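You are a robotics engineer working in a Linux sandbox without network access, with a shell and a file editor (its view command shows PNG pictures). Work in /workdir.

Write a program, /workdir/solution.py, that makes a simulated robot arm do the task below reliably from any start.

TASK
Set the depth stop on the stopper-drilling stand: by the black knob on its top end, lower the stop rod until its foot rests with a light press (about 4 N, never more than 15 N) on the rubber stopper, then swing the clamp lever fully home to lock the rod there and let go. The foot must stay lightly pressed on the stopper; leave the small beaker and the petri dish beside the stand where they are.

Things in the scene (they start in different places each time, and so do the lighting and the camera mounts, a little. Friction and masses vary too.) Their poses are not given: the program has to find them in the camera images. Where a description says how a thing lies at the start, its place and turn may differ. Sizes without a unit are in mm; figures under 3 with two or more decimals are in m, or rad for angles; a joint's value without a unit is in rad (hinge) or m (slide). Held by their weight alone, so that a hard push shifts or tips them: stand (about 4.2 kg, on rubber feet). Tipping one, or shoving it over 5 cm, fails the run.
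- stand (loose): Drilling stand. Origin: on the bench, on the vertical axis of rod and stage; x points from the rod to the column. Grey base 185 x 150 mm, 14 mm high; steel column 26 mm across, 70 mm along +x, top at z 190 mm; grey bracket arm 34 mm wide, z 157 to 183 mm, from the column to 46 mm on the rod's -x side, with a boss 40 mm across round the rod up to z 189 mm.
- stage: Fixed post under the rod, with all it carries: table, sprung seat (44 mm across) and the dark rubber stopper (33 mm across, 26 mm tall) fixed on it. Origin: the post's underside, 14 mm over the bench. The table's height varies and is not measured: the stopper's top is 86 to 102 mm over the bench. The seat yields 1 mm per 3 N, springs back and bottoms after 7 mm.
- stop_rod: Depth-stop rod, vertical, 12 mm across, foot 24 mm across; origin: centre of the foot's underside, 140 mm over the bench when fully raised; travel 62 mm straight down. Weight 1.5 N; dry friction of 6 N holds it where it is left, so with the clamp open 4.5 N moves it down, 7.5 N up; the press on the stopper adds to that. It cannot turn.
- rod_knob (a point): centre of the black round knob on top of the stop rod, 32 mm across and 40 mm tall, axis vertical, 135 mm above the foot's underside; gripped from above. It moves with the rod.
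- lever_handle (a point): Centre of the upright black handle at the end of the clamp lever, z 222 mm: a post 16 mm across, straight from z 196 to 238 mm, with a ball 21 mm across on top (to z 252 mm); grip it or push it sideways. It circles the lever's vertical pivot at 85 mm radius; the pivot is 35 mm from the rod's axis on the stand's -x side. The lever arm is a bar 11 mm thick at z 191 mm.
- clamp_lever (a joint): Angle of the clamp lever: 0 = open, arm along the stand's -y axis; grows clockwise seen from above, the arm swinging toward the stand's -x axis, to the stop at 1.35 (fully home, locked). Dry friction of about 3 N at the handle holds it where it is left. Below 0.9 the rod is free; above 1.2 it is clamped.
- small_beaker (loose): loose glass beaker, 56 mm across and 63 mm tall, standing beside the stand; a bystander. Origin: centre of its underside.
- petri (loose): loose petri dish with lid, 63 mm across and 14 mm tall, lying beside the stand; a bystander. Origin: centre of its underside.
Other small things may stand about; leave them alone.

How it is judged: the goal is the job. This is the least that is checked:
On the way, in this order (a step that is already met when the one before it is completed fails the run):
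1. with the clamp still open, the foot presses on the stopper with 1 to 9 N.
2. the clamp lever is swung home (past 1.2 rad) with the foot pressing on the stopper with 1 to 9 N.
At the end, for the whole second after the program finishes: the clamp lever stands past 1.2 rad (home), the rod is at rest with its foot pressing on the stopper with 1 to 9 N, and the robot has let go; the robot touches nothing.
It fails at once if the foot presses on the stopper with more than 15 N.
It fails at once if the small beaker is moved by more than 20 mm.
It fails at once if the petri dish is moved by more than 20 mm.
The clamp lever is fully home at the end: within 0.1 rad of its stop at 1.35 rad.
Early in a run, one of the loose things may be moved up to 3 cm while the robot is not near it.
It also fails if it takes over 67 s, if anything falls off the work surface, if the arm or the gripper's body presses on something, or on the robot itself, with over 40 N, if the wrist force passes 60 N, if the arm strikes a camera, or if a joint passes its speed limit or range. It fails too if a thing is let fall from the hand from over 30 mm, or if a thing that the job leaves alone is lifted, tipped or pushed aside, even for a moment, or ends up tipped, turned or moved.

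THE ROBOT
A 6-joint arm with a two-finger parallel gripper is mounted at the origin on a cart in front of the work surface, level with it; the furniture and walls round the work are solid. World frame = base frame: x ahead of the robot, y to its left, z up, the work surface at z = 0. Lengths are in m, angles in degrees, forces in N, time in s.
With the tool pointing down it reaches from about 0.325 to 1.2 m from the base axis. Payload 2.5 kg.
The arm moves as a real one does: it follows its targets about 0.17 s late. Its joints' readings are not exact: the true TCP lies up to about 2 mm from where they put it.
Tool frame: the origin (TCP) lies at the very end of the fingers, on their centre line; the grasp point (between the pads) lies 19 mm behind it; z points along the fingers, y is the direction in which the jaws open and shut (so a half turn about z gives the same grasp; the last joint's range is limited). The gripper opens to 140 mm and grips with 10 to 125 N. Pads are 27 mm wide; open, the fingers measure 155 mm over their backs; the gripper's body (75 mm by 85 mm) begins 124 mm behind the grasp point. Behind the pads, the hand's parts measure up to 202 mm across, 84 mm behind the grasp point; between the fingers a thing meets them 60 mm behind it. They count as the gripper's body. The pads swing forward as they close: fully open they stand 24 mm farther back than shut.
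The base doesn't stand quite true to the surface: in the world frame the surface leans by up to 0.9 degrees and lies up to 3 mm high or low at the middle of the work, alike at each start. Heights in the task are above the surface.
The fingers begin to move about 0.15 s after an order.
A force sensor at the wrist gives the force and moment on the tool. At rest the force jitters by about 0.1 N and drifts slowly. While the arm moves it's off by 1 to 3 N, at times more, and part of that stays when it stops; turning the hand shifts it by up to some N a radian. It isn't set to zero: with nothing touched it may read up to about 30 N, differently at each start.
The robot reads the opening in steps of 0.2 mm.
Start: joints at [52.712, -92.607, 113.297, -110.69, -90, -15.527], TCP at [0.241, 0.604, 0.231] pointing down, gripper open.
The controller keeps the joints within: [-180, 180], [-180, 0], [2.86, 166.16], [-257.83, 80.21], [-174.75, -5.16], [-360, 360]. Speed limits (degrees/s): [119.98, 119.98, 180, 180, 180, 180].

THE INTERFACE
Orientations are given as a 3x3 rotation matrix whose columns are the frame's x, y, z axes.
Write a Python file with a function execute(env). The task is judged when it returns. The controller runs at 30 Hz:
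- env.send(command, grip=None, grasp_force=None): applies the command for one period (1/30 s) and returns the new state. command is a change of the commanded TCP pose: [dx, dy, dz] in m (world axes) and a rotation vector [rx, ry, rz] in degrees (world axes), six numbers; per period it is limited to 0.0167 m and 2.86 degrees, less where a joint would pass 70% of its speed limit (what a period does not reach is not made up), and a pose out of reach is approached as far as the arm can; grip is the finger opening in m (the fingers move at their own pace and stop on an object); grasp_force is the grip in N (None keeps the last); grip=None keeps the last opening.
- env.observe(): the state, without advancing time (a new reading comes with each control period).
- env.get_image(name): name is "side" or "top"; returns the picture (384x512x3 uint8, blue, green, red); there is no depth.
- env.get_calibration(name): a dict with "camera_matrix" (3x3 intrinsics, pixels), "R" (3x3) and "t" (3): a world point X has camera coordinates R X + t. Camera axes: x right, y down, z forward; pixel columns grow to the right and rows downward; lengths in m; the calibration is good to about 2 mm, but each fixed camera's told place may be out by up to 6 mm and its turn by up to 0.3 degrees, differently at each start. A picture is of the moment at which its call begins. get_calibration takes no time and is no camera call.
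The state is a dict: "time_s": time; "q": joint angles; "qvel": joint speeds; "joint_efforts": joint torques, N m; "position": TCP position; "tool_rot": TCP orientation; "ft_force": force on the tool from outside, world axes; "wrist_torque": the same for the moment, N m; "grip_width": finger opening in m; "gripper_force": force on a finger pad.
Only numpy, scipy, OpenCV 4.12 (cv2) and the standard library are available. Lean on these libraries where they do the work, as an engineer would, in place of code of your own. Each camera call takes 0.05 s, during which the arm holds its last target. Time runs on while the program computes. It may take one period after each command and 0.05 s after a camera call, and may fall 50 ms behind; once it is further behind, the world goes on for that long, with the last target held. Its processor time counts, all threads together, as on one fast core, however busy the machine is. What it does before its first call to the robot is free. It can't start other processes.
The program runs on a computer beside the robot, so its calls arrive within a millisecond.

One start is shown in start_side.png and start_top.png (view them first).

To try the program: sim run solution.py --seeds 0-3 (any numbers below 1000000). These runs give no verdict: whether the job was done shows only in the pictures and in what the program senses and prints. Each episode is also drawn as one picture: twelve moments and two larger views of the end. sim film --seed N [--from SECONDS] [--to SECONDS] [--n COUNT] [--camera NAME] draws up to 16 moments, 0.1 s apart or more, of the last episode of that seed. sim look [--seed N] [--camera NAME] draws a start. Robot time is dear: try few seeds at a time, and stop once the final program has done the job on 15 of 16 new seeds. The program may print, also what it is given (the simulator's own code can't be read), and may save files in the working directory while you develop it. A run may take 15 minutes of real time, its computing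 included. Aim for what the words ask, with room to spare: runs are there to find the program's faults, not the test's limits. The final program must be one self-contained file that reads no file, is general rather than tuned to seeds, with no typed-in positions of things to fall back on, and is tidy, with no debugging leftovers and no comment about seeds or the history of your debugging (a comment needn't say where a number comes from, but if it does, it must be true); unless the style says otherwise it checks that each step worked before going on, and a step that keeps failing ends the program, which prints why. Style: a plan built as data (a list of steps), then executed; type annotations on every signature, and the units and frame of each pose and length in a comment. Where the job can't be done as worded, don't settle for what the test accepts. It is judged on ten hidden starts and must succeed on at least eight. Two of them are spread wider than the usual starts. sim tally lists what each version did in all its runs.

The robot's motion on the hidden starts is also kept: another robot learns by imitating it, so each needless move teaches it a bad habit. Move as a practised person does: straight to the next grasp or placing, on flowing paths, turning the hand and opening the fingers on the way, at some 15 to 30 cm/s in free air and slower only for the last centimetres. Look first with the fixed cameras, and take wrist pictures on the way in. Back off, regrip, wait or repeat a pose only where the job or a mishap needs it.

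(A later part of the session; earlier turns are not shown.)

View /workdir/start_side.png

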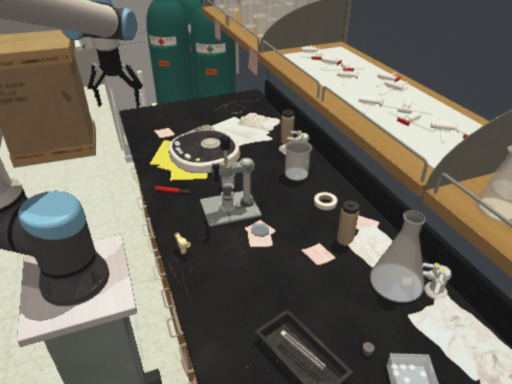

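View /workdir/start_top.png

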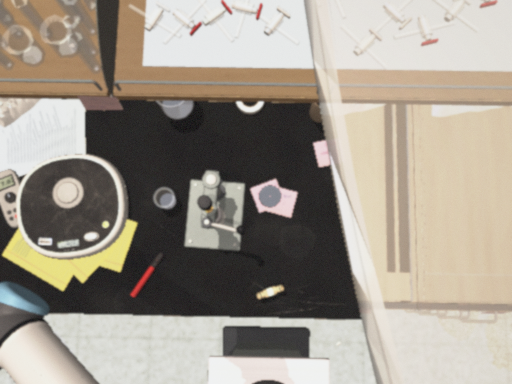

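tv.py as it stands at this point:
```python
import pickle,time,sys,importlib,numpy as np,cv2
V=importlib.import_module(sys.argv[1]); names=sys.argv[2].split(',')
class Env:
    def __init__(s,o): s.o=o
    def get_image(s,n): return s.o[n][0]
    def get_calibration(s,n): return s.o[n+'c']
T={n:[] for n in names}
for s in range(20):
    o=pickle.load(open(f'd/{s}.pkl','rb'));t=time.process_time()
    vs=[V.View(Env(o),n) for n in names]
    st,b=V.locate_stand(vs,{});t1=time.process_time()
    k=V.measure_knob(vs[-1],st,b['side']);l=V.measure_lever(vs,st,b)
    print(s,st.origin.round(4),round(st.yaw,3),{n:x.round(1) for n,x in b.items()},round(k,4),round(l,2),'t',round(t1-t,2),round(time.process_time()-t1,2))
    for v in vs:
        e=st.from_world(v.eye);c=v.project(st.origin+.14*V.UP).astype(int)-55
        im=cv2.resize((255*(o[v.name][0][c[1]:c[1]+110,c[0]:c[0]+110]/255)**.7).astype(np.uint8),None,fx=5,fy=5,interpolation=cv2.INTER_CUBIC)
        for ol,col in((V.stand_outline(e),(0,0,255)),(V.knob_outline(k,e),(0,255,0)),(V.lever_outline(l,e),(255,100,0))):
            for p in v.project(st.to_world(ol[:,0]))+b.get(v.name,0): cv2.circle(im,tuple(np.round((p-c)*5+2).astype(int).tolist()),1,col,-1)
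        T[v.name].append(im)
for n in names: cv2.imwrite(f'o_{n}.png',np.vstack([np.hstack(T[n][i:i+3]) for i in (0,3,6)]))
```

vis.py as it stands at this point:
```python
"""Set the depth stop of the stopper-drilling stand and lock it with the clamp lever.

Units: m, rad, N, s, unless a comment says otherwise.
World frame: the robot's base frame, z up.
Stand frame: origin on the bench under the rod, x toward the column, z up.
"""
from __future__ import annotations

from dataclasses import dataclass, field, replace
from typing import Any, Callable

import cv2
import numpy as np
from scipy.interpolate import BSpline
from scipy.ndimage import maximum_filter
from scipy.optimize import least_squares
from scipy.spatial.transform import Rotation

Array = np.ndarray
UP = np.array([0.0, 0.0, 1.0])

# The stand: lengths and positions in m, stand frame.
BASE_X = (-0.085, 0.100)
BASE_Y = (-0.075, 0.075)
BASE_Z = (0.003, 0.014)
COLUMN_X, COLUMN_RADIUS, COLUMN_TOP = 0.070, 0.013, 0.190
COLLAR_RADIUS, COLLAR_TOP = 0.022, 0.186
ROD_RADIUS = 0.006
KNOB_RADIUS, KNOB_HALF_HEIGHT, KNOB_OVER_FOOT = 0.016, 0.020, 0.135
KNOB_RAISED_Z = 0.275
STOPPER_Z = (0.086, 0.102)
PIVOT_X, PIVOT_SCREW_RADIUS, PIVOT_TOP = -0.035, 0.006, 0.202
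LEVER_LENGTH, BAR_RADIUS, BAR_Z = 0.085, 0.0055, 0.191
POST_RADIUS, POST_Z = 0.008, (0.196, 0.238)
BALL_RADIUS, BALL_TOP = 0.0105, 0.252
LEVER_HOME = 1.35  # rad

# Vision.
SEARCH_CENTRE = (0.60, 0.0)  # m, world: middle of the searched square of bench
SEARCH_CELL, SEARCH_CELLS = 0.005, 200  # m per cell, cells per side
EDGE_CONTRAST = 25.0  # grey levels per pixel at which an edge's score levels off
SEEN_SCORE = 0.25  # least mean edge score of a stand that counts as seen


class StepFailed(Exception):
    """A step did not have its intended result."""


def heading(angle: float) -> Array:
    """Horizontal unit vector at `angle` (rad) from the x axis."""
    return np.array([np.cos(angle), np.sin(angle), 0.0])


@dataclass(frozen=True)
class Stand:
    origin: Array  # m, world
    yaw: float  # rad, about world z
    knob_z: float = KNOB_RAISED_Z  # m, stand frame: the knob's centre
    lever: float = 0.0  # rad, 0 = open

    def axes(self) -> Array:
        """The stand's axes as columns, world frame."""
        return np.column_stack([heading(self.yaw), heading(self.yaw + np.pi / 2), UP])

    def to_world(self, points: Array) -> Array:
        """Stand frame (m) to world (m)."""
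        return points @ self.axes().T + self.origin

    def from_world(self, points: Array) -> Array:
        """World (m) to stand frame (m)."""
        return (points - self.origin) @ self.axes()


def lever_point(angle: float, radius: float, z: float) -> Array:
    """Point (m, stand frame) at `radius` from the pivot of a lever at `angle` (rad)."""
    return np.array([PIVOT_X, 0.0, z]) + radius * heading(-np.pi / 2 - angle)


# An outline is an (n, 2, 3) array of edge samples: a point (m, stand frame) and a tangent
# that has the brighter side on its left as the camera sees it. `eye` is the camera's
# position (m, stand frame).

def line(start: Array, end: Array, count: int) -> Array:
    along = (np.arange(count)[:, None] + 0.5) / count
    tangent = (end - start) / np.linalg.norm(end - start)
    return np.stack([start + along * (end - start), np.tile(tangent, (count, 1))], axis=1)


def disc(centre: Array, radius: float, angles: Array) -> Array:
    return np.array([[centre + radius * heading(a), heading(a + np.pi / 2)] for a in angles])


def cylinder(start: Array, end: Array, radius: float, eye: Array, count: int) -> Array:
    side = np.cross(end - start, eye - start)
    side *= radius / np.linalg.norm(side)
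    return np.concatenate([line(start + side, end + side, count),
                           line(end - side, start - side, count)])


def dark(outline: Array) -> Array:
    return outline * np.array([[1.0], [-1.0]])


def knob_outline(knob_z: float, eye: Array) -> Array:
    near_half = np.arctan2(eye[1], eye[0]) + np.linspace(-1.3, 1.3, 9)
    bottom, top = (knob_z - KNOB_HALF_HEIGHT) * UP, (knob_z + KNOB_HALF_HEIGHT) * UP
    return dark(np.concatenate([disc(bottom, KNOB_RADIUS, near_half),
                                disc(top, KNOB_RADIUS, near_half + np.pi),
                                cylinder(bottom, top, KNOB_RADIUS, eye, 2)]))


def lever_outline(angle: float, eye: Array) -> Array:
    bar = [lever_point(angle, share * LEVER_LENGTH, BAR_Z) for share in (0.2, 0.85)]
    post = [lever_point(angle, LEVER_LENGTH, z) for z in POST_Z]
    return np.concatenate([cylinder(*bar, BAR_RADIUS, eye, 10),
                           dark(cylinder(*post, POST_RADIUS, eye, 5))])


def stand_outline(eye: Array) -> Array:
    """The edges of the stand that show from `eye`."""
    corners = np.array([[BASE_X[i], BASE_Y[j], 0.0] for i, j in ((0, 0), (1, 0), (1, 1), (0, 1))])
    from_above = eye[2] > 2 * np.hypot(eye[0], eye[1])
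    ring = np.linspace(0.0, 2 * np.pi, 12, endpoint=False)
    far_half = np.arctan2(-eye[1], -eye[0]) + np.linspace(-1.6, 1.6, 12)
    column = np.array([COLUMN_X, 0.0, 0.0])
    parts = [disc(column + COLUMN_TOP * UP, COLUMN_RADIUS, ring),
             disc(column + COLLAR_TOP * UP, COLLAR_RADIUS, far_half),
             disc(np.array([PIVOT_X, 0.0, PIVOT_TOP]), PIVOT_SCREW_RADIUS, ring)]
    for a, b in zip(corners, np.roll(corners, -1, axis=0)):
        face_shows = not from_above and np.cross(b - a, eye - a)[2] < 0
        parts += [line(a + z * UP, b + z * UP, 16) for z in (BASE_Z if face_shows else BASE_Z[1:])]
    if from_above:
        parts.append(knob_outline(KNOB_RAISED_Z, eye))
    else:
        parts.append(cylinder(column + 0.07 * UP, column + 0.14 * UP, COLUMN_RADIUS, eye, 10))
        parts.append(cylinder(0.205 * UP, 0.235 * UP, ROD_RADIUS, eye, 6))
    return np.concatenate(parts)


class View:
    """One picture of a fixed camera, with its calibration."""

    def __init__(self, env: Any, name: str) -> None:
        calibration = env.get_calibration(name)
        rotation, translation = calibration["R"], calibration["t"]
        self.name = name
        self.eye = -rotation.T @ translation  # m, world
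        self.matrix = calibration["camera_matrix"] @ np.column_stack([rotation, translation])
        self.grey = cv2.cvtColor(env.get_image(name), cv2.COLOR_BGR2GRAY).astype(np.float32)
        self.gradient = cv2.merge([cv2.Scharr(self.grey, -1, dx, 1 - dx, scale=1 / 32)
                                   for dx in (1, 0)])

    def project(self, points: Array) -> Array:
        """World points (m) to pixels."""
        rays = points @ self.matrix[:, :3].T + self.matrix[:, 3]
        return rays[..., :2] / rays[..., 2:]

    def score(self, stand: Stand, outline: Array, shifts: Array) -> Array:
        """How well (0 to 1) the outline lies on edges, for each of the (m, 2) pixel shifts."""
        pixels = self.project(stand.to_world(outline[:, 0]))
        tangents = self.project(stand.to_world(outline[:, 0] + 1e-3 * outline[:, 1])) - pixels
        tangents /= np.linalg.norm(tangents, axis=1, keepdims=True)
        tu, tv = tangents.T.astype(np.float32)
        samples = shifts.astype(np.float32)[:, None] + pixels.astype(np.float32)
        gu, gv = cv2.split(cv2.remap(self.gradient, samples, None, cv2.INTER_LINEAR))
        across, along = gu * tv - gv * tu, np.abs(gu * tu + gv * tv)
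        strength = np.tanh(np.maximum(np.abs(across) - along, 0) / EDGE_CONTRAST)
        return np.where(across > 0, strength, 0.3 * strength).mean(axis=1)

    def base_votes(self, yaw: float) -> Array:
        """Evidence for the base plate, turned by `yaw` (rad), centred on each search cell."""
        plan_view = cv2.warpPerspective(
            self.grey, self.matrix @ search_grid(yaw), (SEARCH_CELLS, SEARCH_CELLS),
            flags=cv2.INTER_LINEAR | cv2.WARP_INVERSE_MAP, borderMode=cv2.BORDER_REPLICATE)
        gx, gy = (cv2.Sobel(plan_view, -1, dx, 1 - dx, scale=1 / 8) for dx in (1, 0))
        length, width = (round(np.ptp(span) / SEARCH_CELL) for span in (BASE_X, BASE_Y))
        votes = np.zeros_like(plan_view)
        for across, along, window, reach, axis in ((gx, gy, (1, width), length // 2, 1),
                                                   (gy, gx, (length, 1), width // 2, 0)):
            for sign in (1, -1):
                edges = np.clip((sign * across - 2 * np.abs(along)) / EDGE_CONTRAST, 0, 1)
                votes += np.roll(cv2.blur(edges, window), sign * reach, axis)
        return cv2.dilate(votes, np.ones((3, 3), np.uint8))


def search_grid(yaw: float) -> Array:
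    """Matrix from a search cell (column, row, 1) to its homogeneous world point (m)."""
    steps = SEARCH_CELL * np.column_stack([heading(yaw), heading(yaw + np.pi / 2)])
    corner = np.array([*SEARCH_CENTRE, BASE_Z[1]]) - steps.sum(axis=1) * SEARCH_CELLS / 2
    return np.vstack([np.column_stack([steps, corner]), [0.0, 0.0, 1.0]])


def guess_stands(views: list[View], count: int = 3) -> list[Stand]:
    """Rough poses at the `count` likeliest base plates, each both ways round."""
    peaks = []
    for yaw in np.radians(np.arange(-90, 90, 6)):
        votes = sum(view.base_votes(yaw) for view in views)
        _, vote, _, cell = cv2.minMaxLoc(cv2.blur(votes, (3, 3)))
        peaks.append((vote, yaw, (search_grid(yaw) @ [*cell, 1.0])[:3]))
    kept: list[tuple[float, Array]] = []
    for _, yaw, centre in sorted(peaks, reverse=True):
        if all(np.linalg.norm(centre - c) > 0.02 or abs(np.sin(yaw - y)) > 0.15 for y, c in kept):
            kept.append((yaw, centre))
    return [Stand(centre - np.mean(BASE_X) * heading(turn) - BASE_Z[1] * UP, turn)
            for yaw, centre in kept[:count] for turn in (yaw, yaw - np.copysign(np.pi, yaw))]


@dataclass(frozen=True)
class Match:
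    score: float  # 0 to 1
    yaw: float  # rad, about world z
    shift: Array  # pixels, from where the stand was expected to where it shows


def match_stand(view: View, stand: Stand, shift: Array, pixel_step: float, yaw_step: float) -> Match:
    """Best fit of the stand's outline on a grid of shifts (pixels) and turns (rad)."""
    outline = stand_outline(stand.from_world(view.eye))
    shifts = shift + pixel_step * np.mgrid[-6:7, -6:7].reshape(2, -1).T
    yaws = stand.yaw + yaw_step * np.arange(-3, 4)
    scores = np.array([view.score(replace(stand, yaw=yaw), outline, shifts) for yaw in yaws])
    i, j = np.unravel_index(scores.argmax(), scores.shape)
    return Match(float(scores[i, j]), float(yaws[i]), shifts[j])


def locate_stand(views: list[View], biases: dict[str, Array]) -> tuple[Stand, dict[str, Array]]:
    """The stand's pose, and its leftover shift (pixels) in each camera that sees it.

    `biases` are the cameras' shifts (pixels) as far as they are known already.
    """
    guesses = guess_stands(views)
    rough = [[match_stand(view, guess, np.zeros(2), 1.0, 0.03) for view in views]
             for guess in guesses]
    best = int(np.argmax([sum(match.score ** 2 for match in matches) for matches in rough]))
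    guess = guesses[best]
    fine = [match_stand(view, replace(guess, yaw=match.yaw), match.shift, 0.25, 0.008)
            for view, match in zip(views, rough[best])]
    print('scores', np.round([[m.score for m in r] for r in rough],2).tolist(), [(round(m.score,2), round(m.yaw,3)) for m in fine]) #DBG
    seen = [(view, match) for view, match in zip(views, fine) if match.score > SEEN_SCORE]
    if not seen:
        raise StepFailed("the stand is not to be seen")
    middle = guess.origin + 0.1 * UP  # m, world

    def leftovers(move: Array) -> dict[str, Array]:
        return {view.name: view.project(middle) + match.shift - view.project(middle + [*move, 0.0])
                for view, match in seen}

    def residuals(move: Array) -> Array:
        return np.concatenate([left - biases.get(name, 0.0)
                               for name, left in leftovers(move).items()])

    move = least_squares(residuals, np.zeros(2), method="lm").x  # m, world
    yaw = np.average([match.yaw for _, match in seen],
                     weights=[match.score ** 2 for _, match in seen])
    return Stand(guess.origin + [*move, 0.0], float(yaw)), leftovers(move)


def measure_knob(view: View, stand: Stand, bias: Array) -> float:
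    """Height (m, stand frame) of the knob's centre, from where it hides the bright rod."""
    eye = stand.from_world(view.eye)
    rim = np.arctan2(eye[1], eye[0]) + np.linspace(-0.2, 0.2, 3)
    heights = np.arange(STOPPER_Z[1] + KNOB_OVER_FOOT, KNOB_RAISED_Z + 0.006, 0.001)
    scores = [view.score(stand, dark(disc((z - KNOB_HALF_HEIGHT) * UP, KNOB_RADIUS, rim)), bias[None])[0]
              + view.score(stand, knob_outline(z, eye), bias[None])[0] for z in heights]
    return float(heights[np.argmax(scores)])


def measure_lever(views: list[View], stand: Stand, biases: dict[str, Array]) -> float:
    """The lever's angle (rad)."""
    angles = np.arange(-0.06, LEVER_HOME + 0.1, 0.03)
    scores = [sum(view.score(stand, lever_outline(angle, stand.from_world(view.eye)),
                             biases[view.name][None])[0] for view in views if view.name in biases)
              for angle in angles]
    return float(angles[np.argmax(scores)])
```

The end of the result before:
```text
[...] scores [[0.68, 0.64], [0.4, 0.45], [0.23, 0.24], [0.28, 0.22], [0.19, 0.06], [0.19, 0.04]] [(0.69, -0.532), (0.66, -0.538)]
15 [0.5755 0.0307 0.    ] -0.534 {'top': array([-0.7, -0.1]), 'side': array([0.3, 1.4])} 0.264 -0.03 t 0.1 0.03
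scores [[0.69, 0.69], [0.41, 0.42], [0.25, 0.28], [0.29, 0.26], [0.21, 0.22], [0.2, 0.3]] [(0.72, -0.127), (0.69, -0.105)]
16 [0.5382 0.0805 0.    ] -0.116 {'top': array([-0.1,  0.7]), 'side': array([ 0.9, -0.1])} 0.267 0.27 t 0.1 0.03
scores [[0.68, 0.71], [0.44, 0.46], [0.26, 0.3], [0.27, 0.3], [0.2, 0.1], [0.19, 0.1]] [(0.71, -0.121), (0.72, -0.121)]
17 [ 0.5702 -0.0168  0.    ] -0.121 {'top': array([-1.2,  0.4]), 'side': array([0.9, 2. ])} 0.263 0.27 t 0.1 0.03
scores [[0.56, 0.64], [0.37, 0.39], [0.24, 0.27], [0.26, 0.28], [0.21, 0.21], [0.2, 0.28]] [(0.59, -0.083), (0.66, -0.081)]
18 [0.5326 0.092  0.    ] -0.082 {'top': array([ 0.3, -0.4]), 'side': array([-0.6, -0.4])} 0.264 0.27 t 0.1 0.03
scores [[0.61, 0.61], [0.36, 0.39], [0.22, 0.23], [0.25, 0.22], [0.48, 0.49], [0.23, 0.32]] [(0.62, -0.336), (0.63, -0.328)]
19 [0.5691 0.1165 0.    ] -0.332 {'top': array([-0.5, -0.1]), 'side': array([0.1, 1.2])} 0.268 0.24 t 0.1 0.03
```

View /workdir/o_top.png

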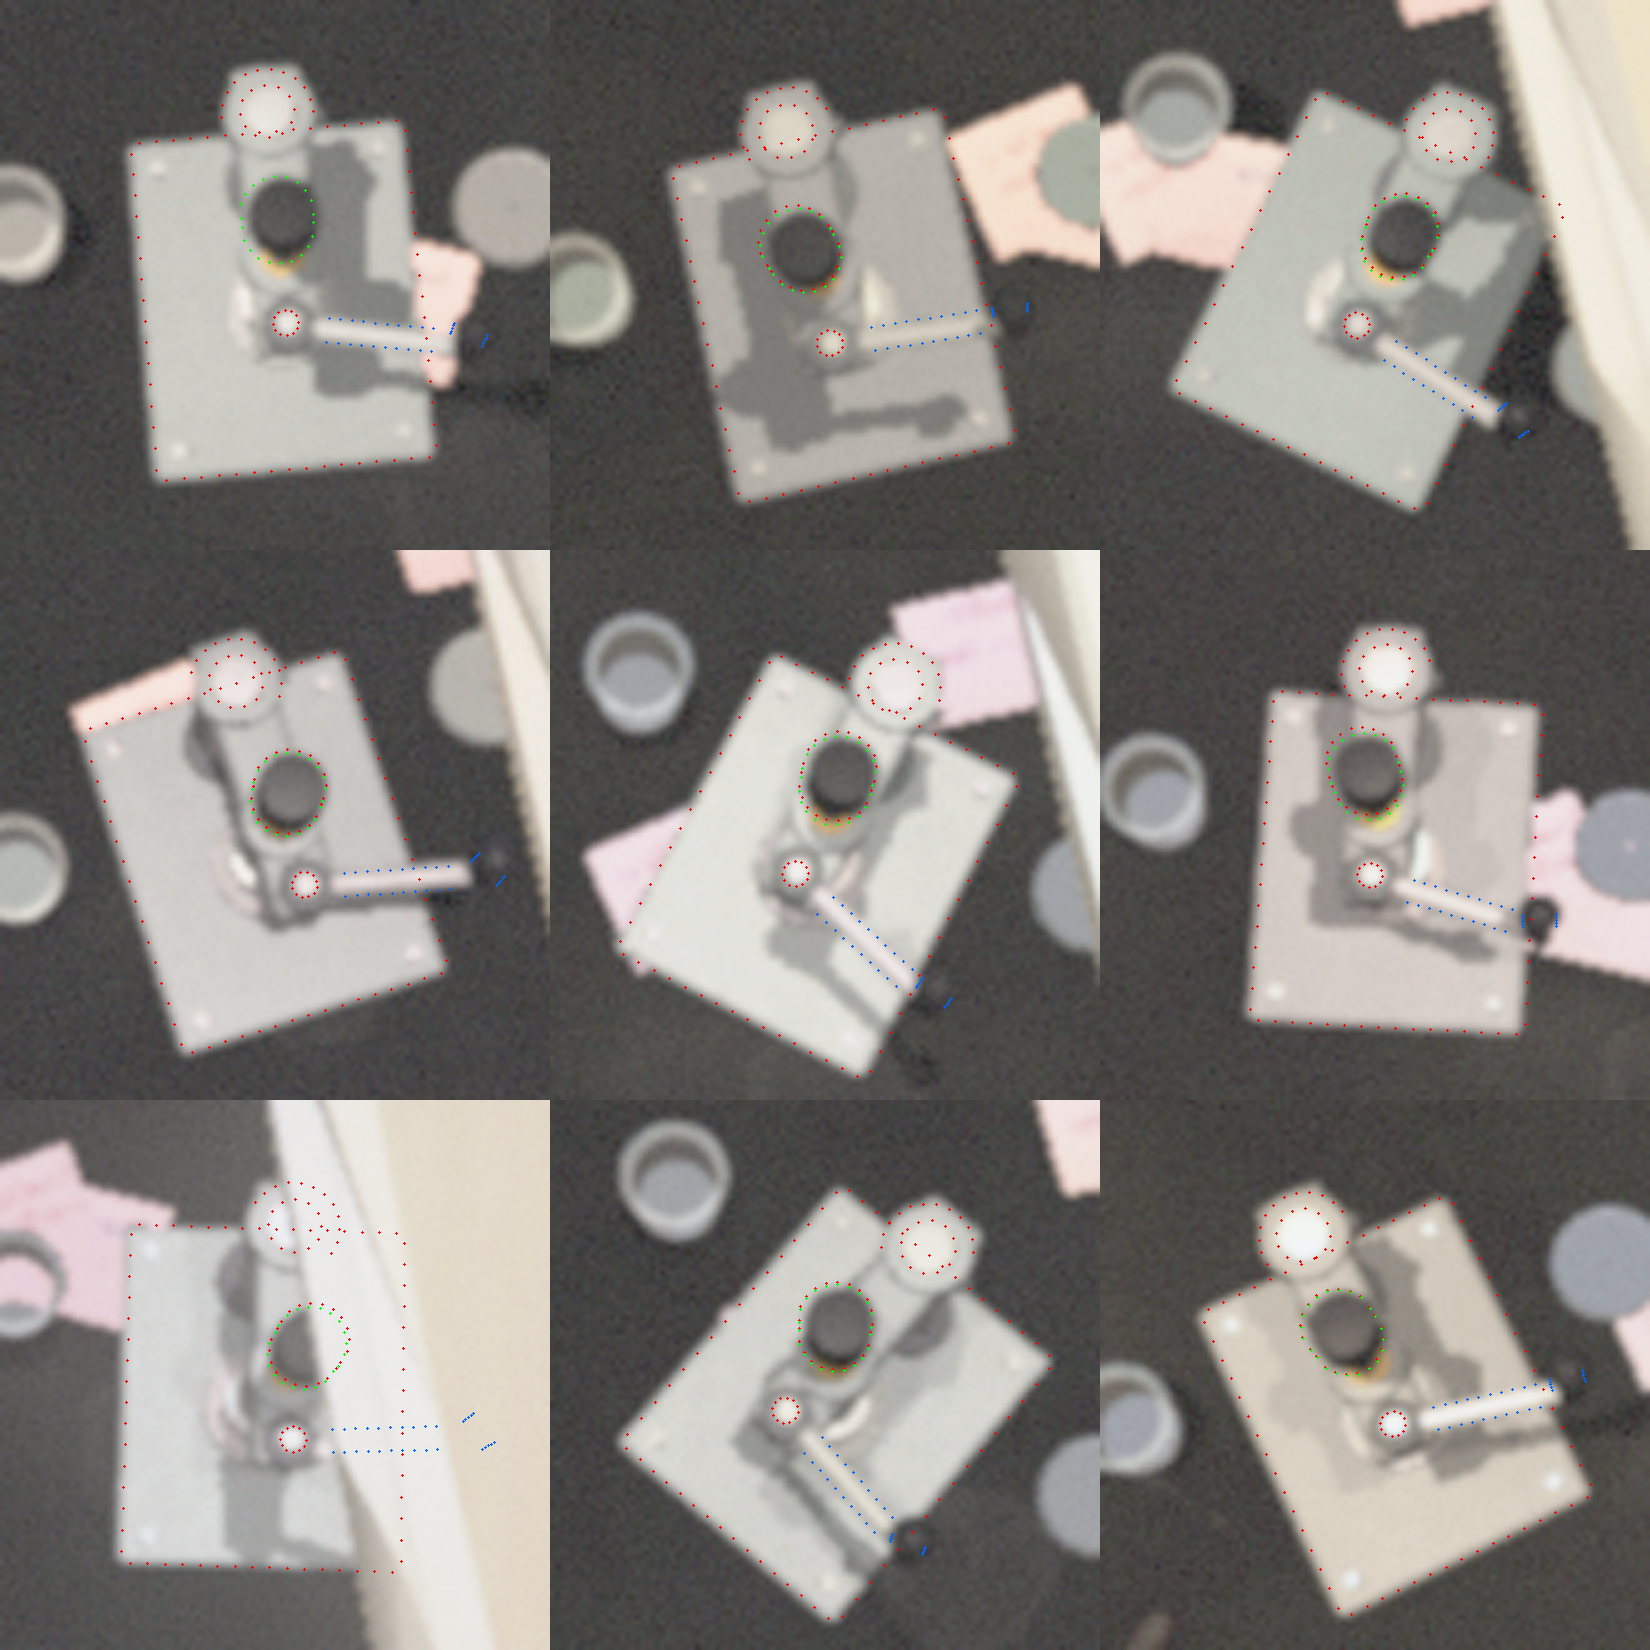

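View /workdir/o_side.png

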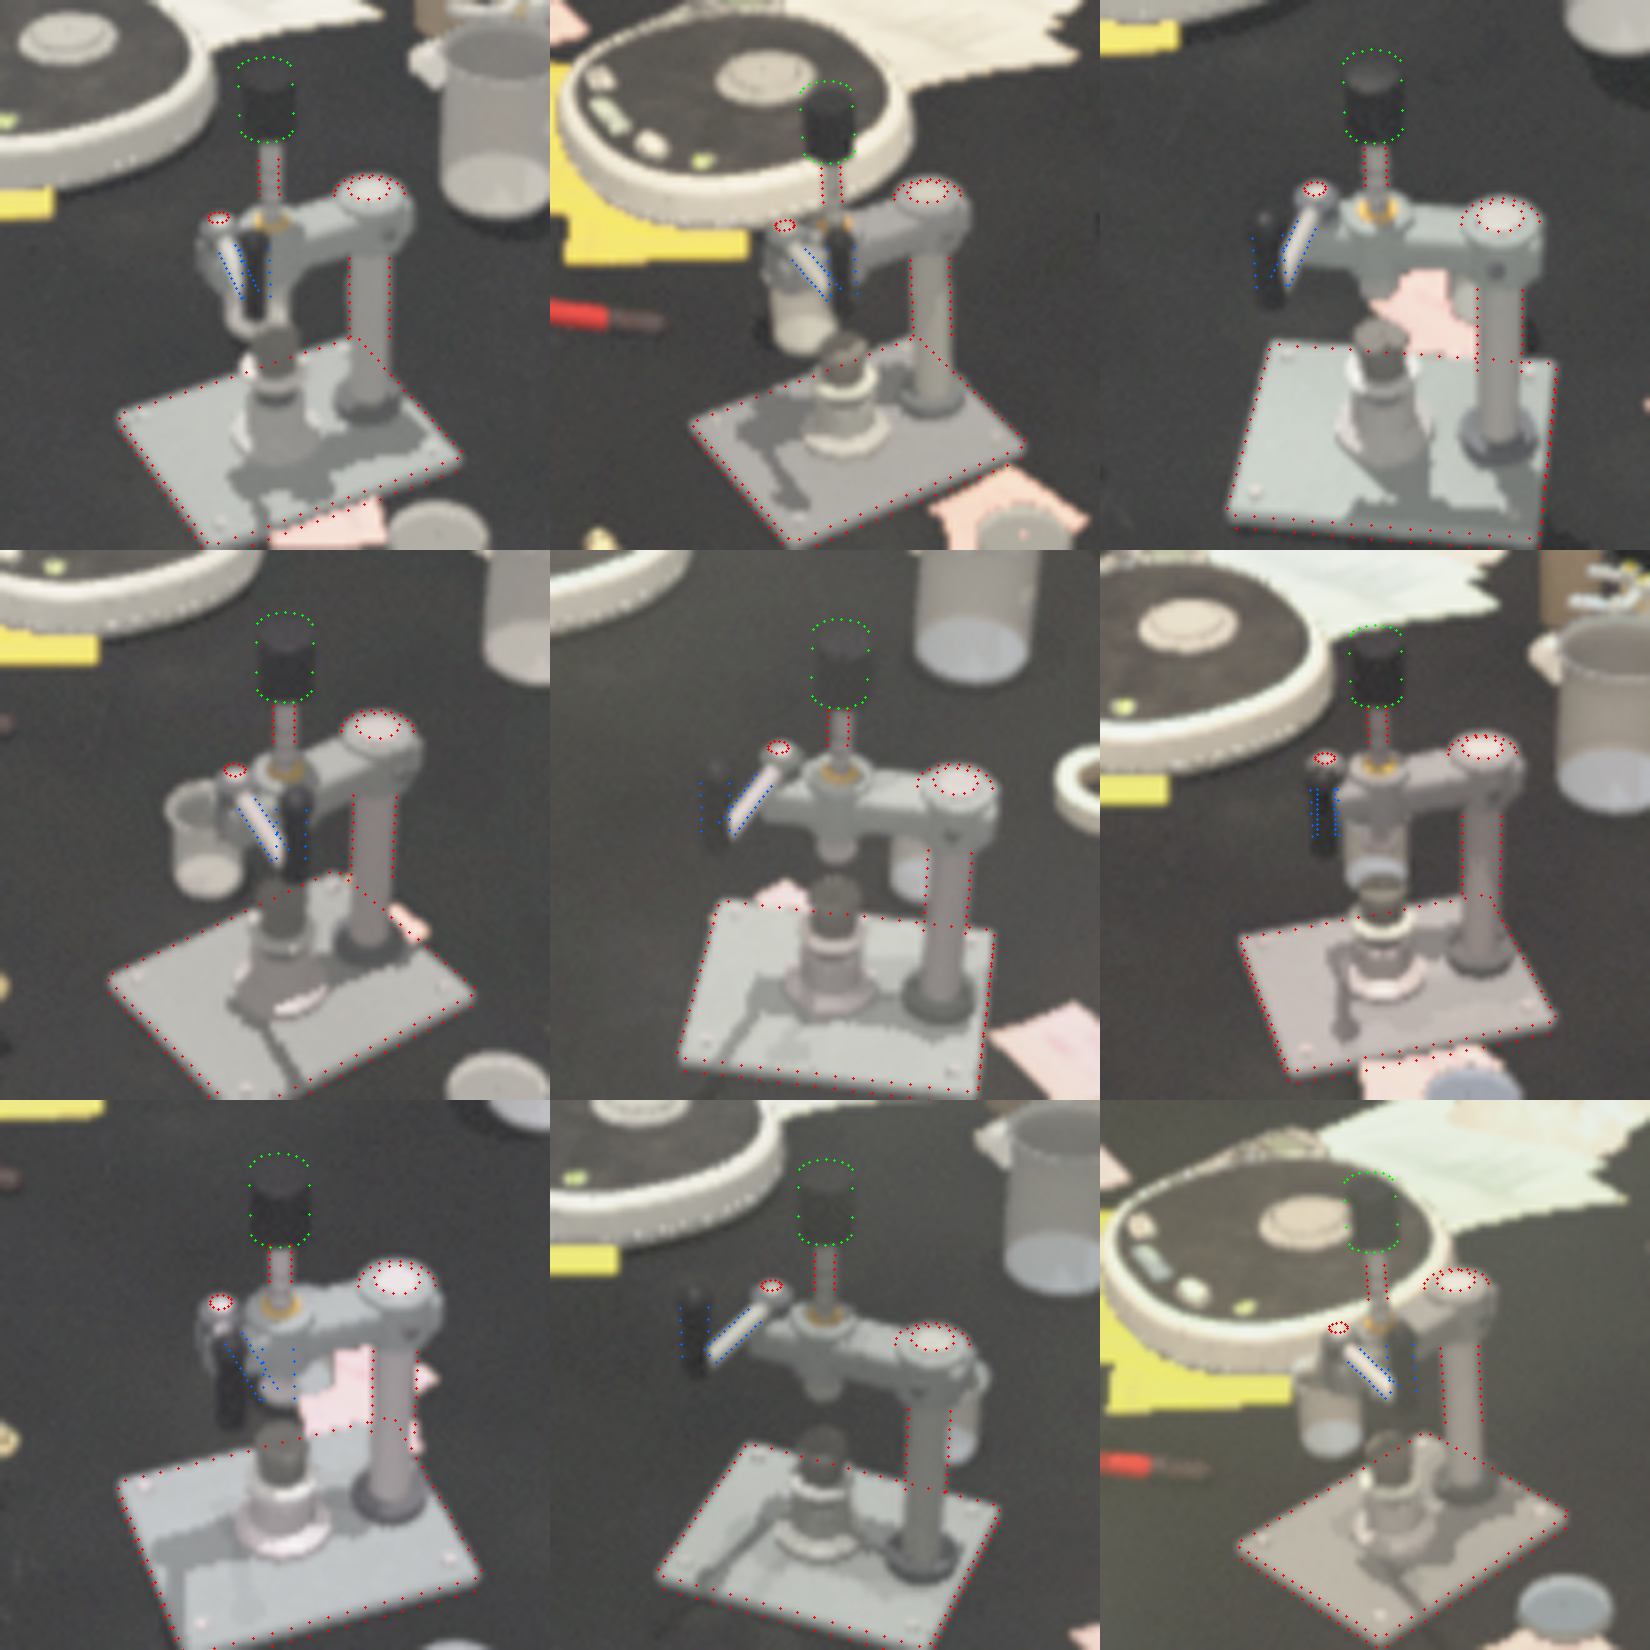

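```bash
cd /workdir; python3 - <<'E'
s=open('vis.py').read()
s=s.replace('''    return np.concatenate([cylinder(*bar, BAR_RADIUS, eye, 10),
                           dark(cylinder(*post, POST_RADIUS, eye, 5))])
''','''    bar_edges = cylinder(*bar, BAR_RADIUS, eye, 10)
    if looks_down(eye):
        return bar_edges
    side = np.cross(UP, eye - post[0])
    clear_of_post = np.abs((bar_edges[:, 0] - post[0]) @ side) > BALL_RADIUS * np.linalg.norm(side)
    return np.concatenate([bar_edges[clear_of_post], dark(cylinder(*post, POST_RADIUS, eye, 8))])
''')
s=s.replace("from_above = eye[2] > 2 * np.hypot(eye[0], eye[1])","from_above = looks_down(eye)")
s=s.replace('''def knob_outline''','''def looks_down(eye: Array) -> bool:
    return bool(eye[2] > 2 * np.hypot(eye[0], eye[1]))


def knob_outline''')
s=s.replace('''    def base_votes''','''    def brightness(self, points: Array, shift: Array) -> float:
        """Mean brightness (0 to 1) at world points (m), shifted by `shift` (pixels)."""
        samples = (self.project(points) + shift).astype(np.float32)[None]
        return float(cv2.remap(self.grey, samples, None, cv2.INTER_LINEAR).mean() / 255)

    def base_votes''')
i=s.index('def measure_lever')
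s=s[:i]+'''def measure_lever(views: list[View], stand: Stand, biases: dict[str, Array]) -> float:
    """The lever's angle (rad), from its bright bar and its black handle."""
    def fit(view: View, angle: float) -> float:
        bias = biases[view.name]
        outline = lever_outline(angle, stand.from_world(view.eye))
        post = np.linspace(*(lever_point(angle, LEVER_LENGTH, z) for z in POST_Z), 6)
        return view.score(stand, outline, bias[None])[0] - view.brightness(stand.to_world(post), bias)

    angles = np.arange(0.0, LEVER_HOME + 0.1, 0.03)
    return float(max(angles, key=lambda a: sum(fit(v, a) for v in views if v.name in biases)))
'''
s=s.replace("BASE_Z = (0.003, 0.014)","BASE_Z = (0.002, 0.014)")
open('vis.py','w').write(s)
E
python3 tv.py vis top,side | grep -v scores| sed 's/{.*}//' >1.txt; python3 tv.py vis side | grep -v scores | sed 's/{.*}//' > 2.txt; paste 1.txt 2.txt
cat > mot.py <<'E'


PERIOD = 1 / 30  # s
LOG = [] #DBG

class Arm:
    """The arm with its tool pointing down; remembers the commanded pose."""

    def __init__(self, env: Any) -> None:
        self.env = env
        self.state = env.observe()
        self.target = np.array(self.state["position"])  # m, world: commanded TCP
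        jaws = self.state["tool_rot"][:, 1]
        self.yaw = float(np.arctan2(jaws[1], jaws[0]))  # rad, world: commanded jaw direction
        self.tag = '' #DBG
    @property
    def position(self): return np.array(self.state['position'])
    @property
    def force(self): return np.array(self.state['ft_force'])
    def send(self, target, yaw=None, grip=None, force=None):
        yaw = self.yaw if yaw is None else yaw
        self.state = self.env.send([*(target - self.target), 0.0, 0.0, np.degrees(yaw - self.yaw)], grip, force)
        self.target, self.yaw = np.array(target), yaw
        LOG.append((self.tag, self.target, yaw, grip, self.state)) #DBG
    def hold(self,n):
        F=[]
        for _ in range(n): self.send(self.target); F.append(self.force)
        return np.mean(F[-3:],0)
    def glide(self, pts, yaw, T, grip=None):
        pts=np.array([self.target,*pts]);k=len(pts)-1
        c=BSpline([0]*(k+1)+[1]*(k+1),pts,k);y0=self.yaw
        for u in np.linspace(0,1,int(T*30)+1)[1:]:
            s=u*u*(3-2*u); self.send(c(s),y0+s*(yaw-y0),grip)

def execute(env):
    import pickle
    a=Arm(env)
    vs=[View(env,n) for n in('top','side')]
    st,b=locate_stand(vs,{}); k=measure_knob(vs[1],st,b['side']); l=measure_lever(vs,st,b)
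    print(st,k,l,env.observe()['time_s'])
    d=vs[1].eye-st.origin; yaw=np.arctan2(d[1],d[0]); j=heading(yaw)
    g=st.origin+(k-.008)*UP
    a.tag='go';a.glide([a.target+.15*UP,g+.14*UP,g+.05*UP],yaw,3.5,.075)
    a.glide([g],yaw,.6);f0=a.hold(12)
    a.tag='close';w=.075
    for i in range(70):
        w=max(w-.001,.02); f=(a.force-f0)@j
        v=np.clip(.004*(f-np.clip(f,-.5,.5)),-.02,.02)
        a.send(a.target+v*PERIOD*j,grip=w,force=20)
    print('shift',(a.target-g)@j); st=replace(st,origin=st.origin+a.target-g)
    a.tag='down';z0=a.target[2]
    a.glide([a.target-(k-.135-.110)*UP],yaw,.8)
    H=[]
    for i in range(200):
        a.send(a.target-.006*PERIOD*UP);H.append(a.force[2])
        if i>12 and H[-1]-np.median(H[8:])>1.5:break
    a.tag='hold';a.hold(25)
    a.tag='open';a.send(a.target,grip=.06);a.hold(20)
    a.tag='over'
    def pose(t,z=.22): return st.to_world(lever_point(t,LEVER_LENGTH,z)), st.yaw-np.pi-t
    p,y=pose(l);a.glide([a.target+.1*UP,p+.1*UP,p],y,2.4)
    a.send(a.target,grip=.03);f0=a.hold(20)
    a.tag='swing';t=l
    while t<1.55:
        t+=PERIOD*(.7 if t<1.2 else .12);a.send(*pose(t))
        if t>1.25 and -(a.force-f0)@heading(a.yaw)>7:break
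    a.tag='hold2';a.hold(15)
    a.tag='out';a.send(a.target,grip=.06);a.hold(12);a.glide([a.target+.08*UP],a.yaw,.8);a.hold(8)
    v=View(env,'side');print(t,measure_lever([v],locate_stand([v],{})[0],{'side':np.zeros(2)}))
    pickle.dump(LOG,open('/workdir/d/log_%.3f.pk'%g[1],'wb'))
E
cat vis.py mot.py > exp.py; sim run exp.py --seeds 0-3
cat > pl.py <<'E'
import pickle,glob,sys,numpy as np,cv2
R=[]
for f in (sys.argv[1:] or sorted(glob.glob('d/log_*.pk'))[:4]):
    L=pickle.load(open(f,'rb'));t=np.array([l[4]['time_s'] for l in L]);F=np.array([l[4]['ft_force'] for l in L]);y=np.array([l[2] for l in L])
    i0=[i for i,l in enumerate(L) if l[0][:4] in('clos','grip')][0];F=F-F[i0+2]
    im=np.full((420,1800,3),255,np.uint8);X=(t-2)/(t[-1]-2)*1790
    for v in range(-12,16,2): cv2.line(im,(0,230-v*15),(1800,230-v*15),(225,)*3 if v else (120,)*3);cv2.putText(im,str(v),(0,230-v*15),0,.4,(0,0,0))
    for i in range(1,len(L)):
        if L[i][0]!=L[i-1][0]: cv2.line(im,(int(X[i]),0),(int(X[i]),420),(150,)*3);cv2.putText(im,'%s %.1f'%(L[i][0][:10],t[i]),(int(X[i]),12),0,.4,(0,0,0))
    for v,c in((F[:,0]*np.cos(y)+F[:,1]*np.sin(y),(0,0,255)),(-F[:,0]*np.sin(y)+F[:,1]*np.cos(y),(0,160,0)),(F[:,2],(255,0,0)),(np.array([l[4]['grip_width'] for l in L])*200-18,(0,0,0)),(np.array([l[4]['gripper_force'] for l in L])/2,(200,0,200))):
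        cv2.polylines(im,[np.c_[X,230-v*15].astype(np.int32)],False,c,1,cv2.LINE_AA)
    cv2.putText(im,f,(30,410),0,.5,(0,0,0));R.append(im)
cv2.imwrite('p.png',np.vstack(R))
E
python3 pl.py
```

View /workdir/p.png

```text
0 [0.5605 0.0352 0.    ] 0.09  0.275 0.21 t 0.09 0.03	0 [0.5553 0.0331 0.    ] 0.083  0.275 0.18 t 0.05 0.02
1 [0.5015 0.119  0.    ] 0.202  0.266 0.06 t 0.09 0.03	1 [0.5046 0.1066 0.    ] 0.193  0.266 0.06 t 0.05 0.02
2 [ 0.5059 -0.0965  0.    ] -0.49  0.268 0.15 t 0.09 0.03	2 [ 0.5049 -0.0949  0.    ] -0.486  0.267 0.12 t 0.04 0.02
3 [ 0.5128 -0.0523  0.    ] 0.291  0.266 0.21 t 0.1 0.03	3 [ 0.5132 -0.0539  0.    ] 0.29  0.266 0.21 t 0.05 0.02
4 [ 0.5769 -0.064   0.    ] -0.516  0.265 0.3 t 0.09 0.03	4 [ 0.5783 -0.0701  0.    ] -0.516  0.265 0.27 t 0.04 0.02
5 [0.5788 0.0874 0.    ] -0.075  0.263 0.24 t 0.08 0.03	5 [0.5789 0.0906 0.    ] -0.075  0.263 0.24 t 0.05 0.02
6 [ 0.4833 -0.123   0.    ] -0.007  0.263 1.44 t 0.08 0.03	6 [ 0.4856 -0.12    0.    ] 0.0  0.263 0.24 t 0.04 0.02
7 [0.544  0.0026 0.    ] -0.718  0.268 0.15 t 0.08 0.03	7 [0.5403 0.004  0.    ] -0.719  0.267 0.15 t 0.05 0.02
8 [0.5221 0.1614 0.    ] 0.432  0.272 0.24 t 0.08 0.03	8 [0.5226 0.1561 0.    ] 0.435  0.272 0.24 t 0.04 0.02
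9 [ 0.5692 -0.0137  0.    ] 0.194  0.264 0.3 t 0.08 0.03	9 [ 0.561  -0.0142  0.    ] 0.193  0.264 0.27 t 0.05 0.02
10 [ 0.5345 -0.0262  0.    ] -0.562  0.268 0.24 t 0.08 0.03	10 [ 0.5337 -0.0237  0.    ] -0.56  0.267 0.24 t 0.04 0.02
11 [ 0.5059 -0.1037  0.    ] -0.341  0.274 0.03 t 0.08 0.03	11 [ 0.5118 -0.1022  0.    ] -0.336  0.274 0.06 t 0.04 0.02
12 [0.5672 0.2383 0.    ] -0.348  0.275 0.12 t 0.08 0.03	12 [0.5611 0.237  0.    ] -0.344  0.275 0.12 t 0.04 0.02
13 [0.5683 0.0019 0.    ] -0.038  0.272 0.24 t 0.08 0.03	13 [ 0.5635 -0.0018  0.    ] -0.036  0.271 0.24 t 0.05 0.02
14 [ 0.5462 -0.0089  0.    ] 0.793  0.265 0.12 t 0.08 0.03	14 [ 0.5434 -0.0198  0.    ] 0.784  0.265 0.09 t 0.04 0.02
15 [0.5755 0.0307 0.    ] -0.534  0.264 0.0 t 0.08 0.03	15 [0.5734 0.0249 0.    ] -0.538  0.263 0.0 t 0.05 0.02
16 [0.5382 0.0805 0.    ] -0.116  0.267 0.27 t 0.08 0.03	16 [0.5411 0.0801 0.    ] -0.111  0.268 0.3 t 0.05 0.02
17 [ 0.5702 -0.0168  0.    ] -0.117  0.263 0.24 t 0.08 0.03	17 [ 0.5695 -0.027   0.    ] -0.113  0.263 0.24 t 0.05 0.02
18 [0.5326 0.092  0.    ] -0.082  0.264 0.27 t 0.08 0.03	18 [0.5314 0.0949 0.    ] -0.081  0.264 0.27 t 0.05 0.02
19 [0.5691 0.1165 0.    ] -0.332  0.268 0.24 t 0.08 0.03	19 [0.5676 0.1105 0.    ] -0.336  0.267 0.24 t 0.05 0.02
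seed 0: ran (21.25 s, 0.1 s of it while the program computed)
  peaks (forces smoothed over 0.04 s; joint_speed as a share of its limit): {'wrist_N': 15.93, 'joint_speed': 0.4}
  printed:
    scores [[0.66, 0.64], [0.43, 0.39], [0.28, 0.3], [0.29, 0.33], [0.21, 0.19], [0.19, 0.25]] [(0.67, 0.097), (0.66, 0.083)]
    Stand(origin=array([0.56017647, 0.03532298, 0.        ]), yaw=0.08988461317736557, knob_z=0.275, lever=0.0) 0.275 0.18 0.2
    shift 0.004846258017110186
    scores [[0.6], [0.42], [0.17], [0.17], [0.28], [0.26]] [(0.61, 0.075)]
    1.4666666666666672 1.26
seed 1: ran (22.17 s, 0.09 s of it while the program computed)
  peaks (forces smoothed over 0.04 s; joint_speed as a share of its limit): {'wrist_N': 16.51, 'joint_speed': 0.34}
  printed:
    scores [[0.64, 0.59], [0.4, 0.41], [0.23, 0.29], [0.23, 0.32], [0.21, 0.21], [0.22, 0.28]] [(0.64, 0.201), (0.61, 0.195)]
    Stand(origin=array([0.50149936, 0.11895541, 0.        ]), yaw=0.19860840812762473, knob_z=0.275, lever=0.0) 0.266 0.06 0.1917
    shift 0.007386469382576079
    scores [[0.58], [0.42], [0.31], [0.31], [0.48], [0.35]] [(0.59, 0.187)]
    1.4353333333333338 1.3199999999999998
seed 2: ran (21.37 s, 0.09 s of it while the program computed)
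  peaks (forces smoothed over 0.04 s; joint_speed as a share of its limit): {'wrist_N': 17.04, 'joint_speed': 0.53}
  printed:
    scores [[0.61, 0.62], [0.35, 0.42], [0.23, 0.23], [0.23, 0.23], [0.42, 0.51], [0.23, 0.29]] [(0.61, -0.494), (0.63, -0.486)]
    Stand(origin=array([ 0.50590265, -0.09645874,  0.        ]), yaw=-0.4895051386715569, knob_z=0.275, lever=0.0) 0.268 0.15 0.1917
    shift 0.007196238588609932
    scores [[0.56], [0.44], [0.23], [0.22], [0.46], [0.33]] [(0.58, -0.486)]
    1.4000000000000004 1.3199999999999998
seed 3: ran (22.12 s, 0.1 s of it while the program computed)
  peaks (forces smoothed over 0.04 s; joint_speed as a share of its limit): {'wrist_N': 15.78, 'joint_speed': 0.49}
  printed:
    scores [[0.7, 0.61], [0.4, 0.46], [0.25, 0.29], [0.25, 0.3], [0.46, 0.51], [0.26, 0.39]] [(0.73, 0.292), (0.62, 0.29)]
    Stand(origin=array([ 0.5127507 , -0.05227538,  0.        ]), yaw=0.29131159494654085, knob_z=0.275, lever=0.0) 0.266 0.21 0.2
    shift -0.0051247735865629016
    scores [[0.53], [0.41], [0.25], [0.24], [0.12], [0.11]] [(0.54, 0.284)]
    1.433333333333334 1.26
seed 0 drawn, picture: /workdir/pics/film_24_0.png
seed 1 drawn, picture: /workdir/pics/film_24_1.png
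seed 2 drawn, picture: /workdir/pics/film_24_2.png
seed 3 drawn, picture: /workdir/pics/film_24_3.png
4 run
```

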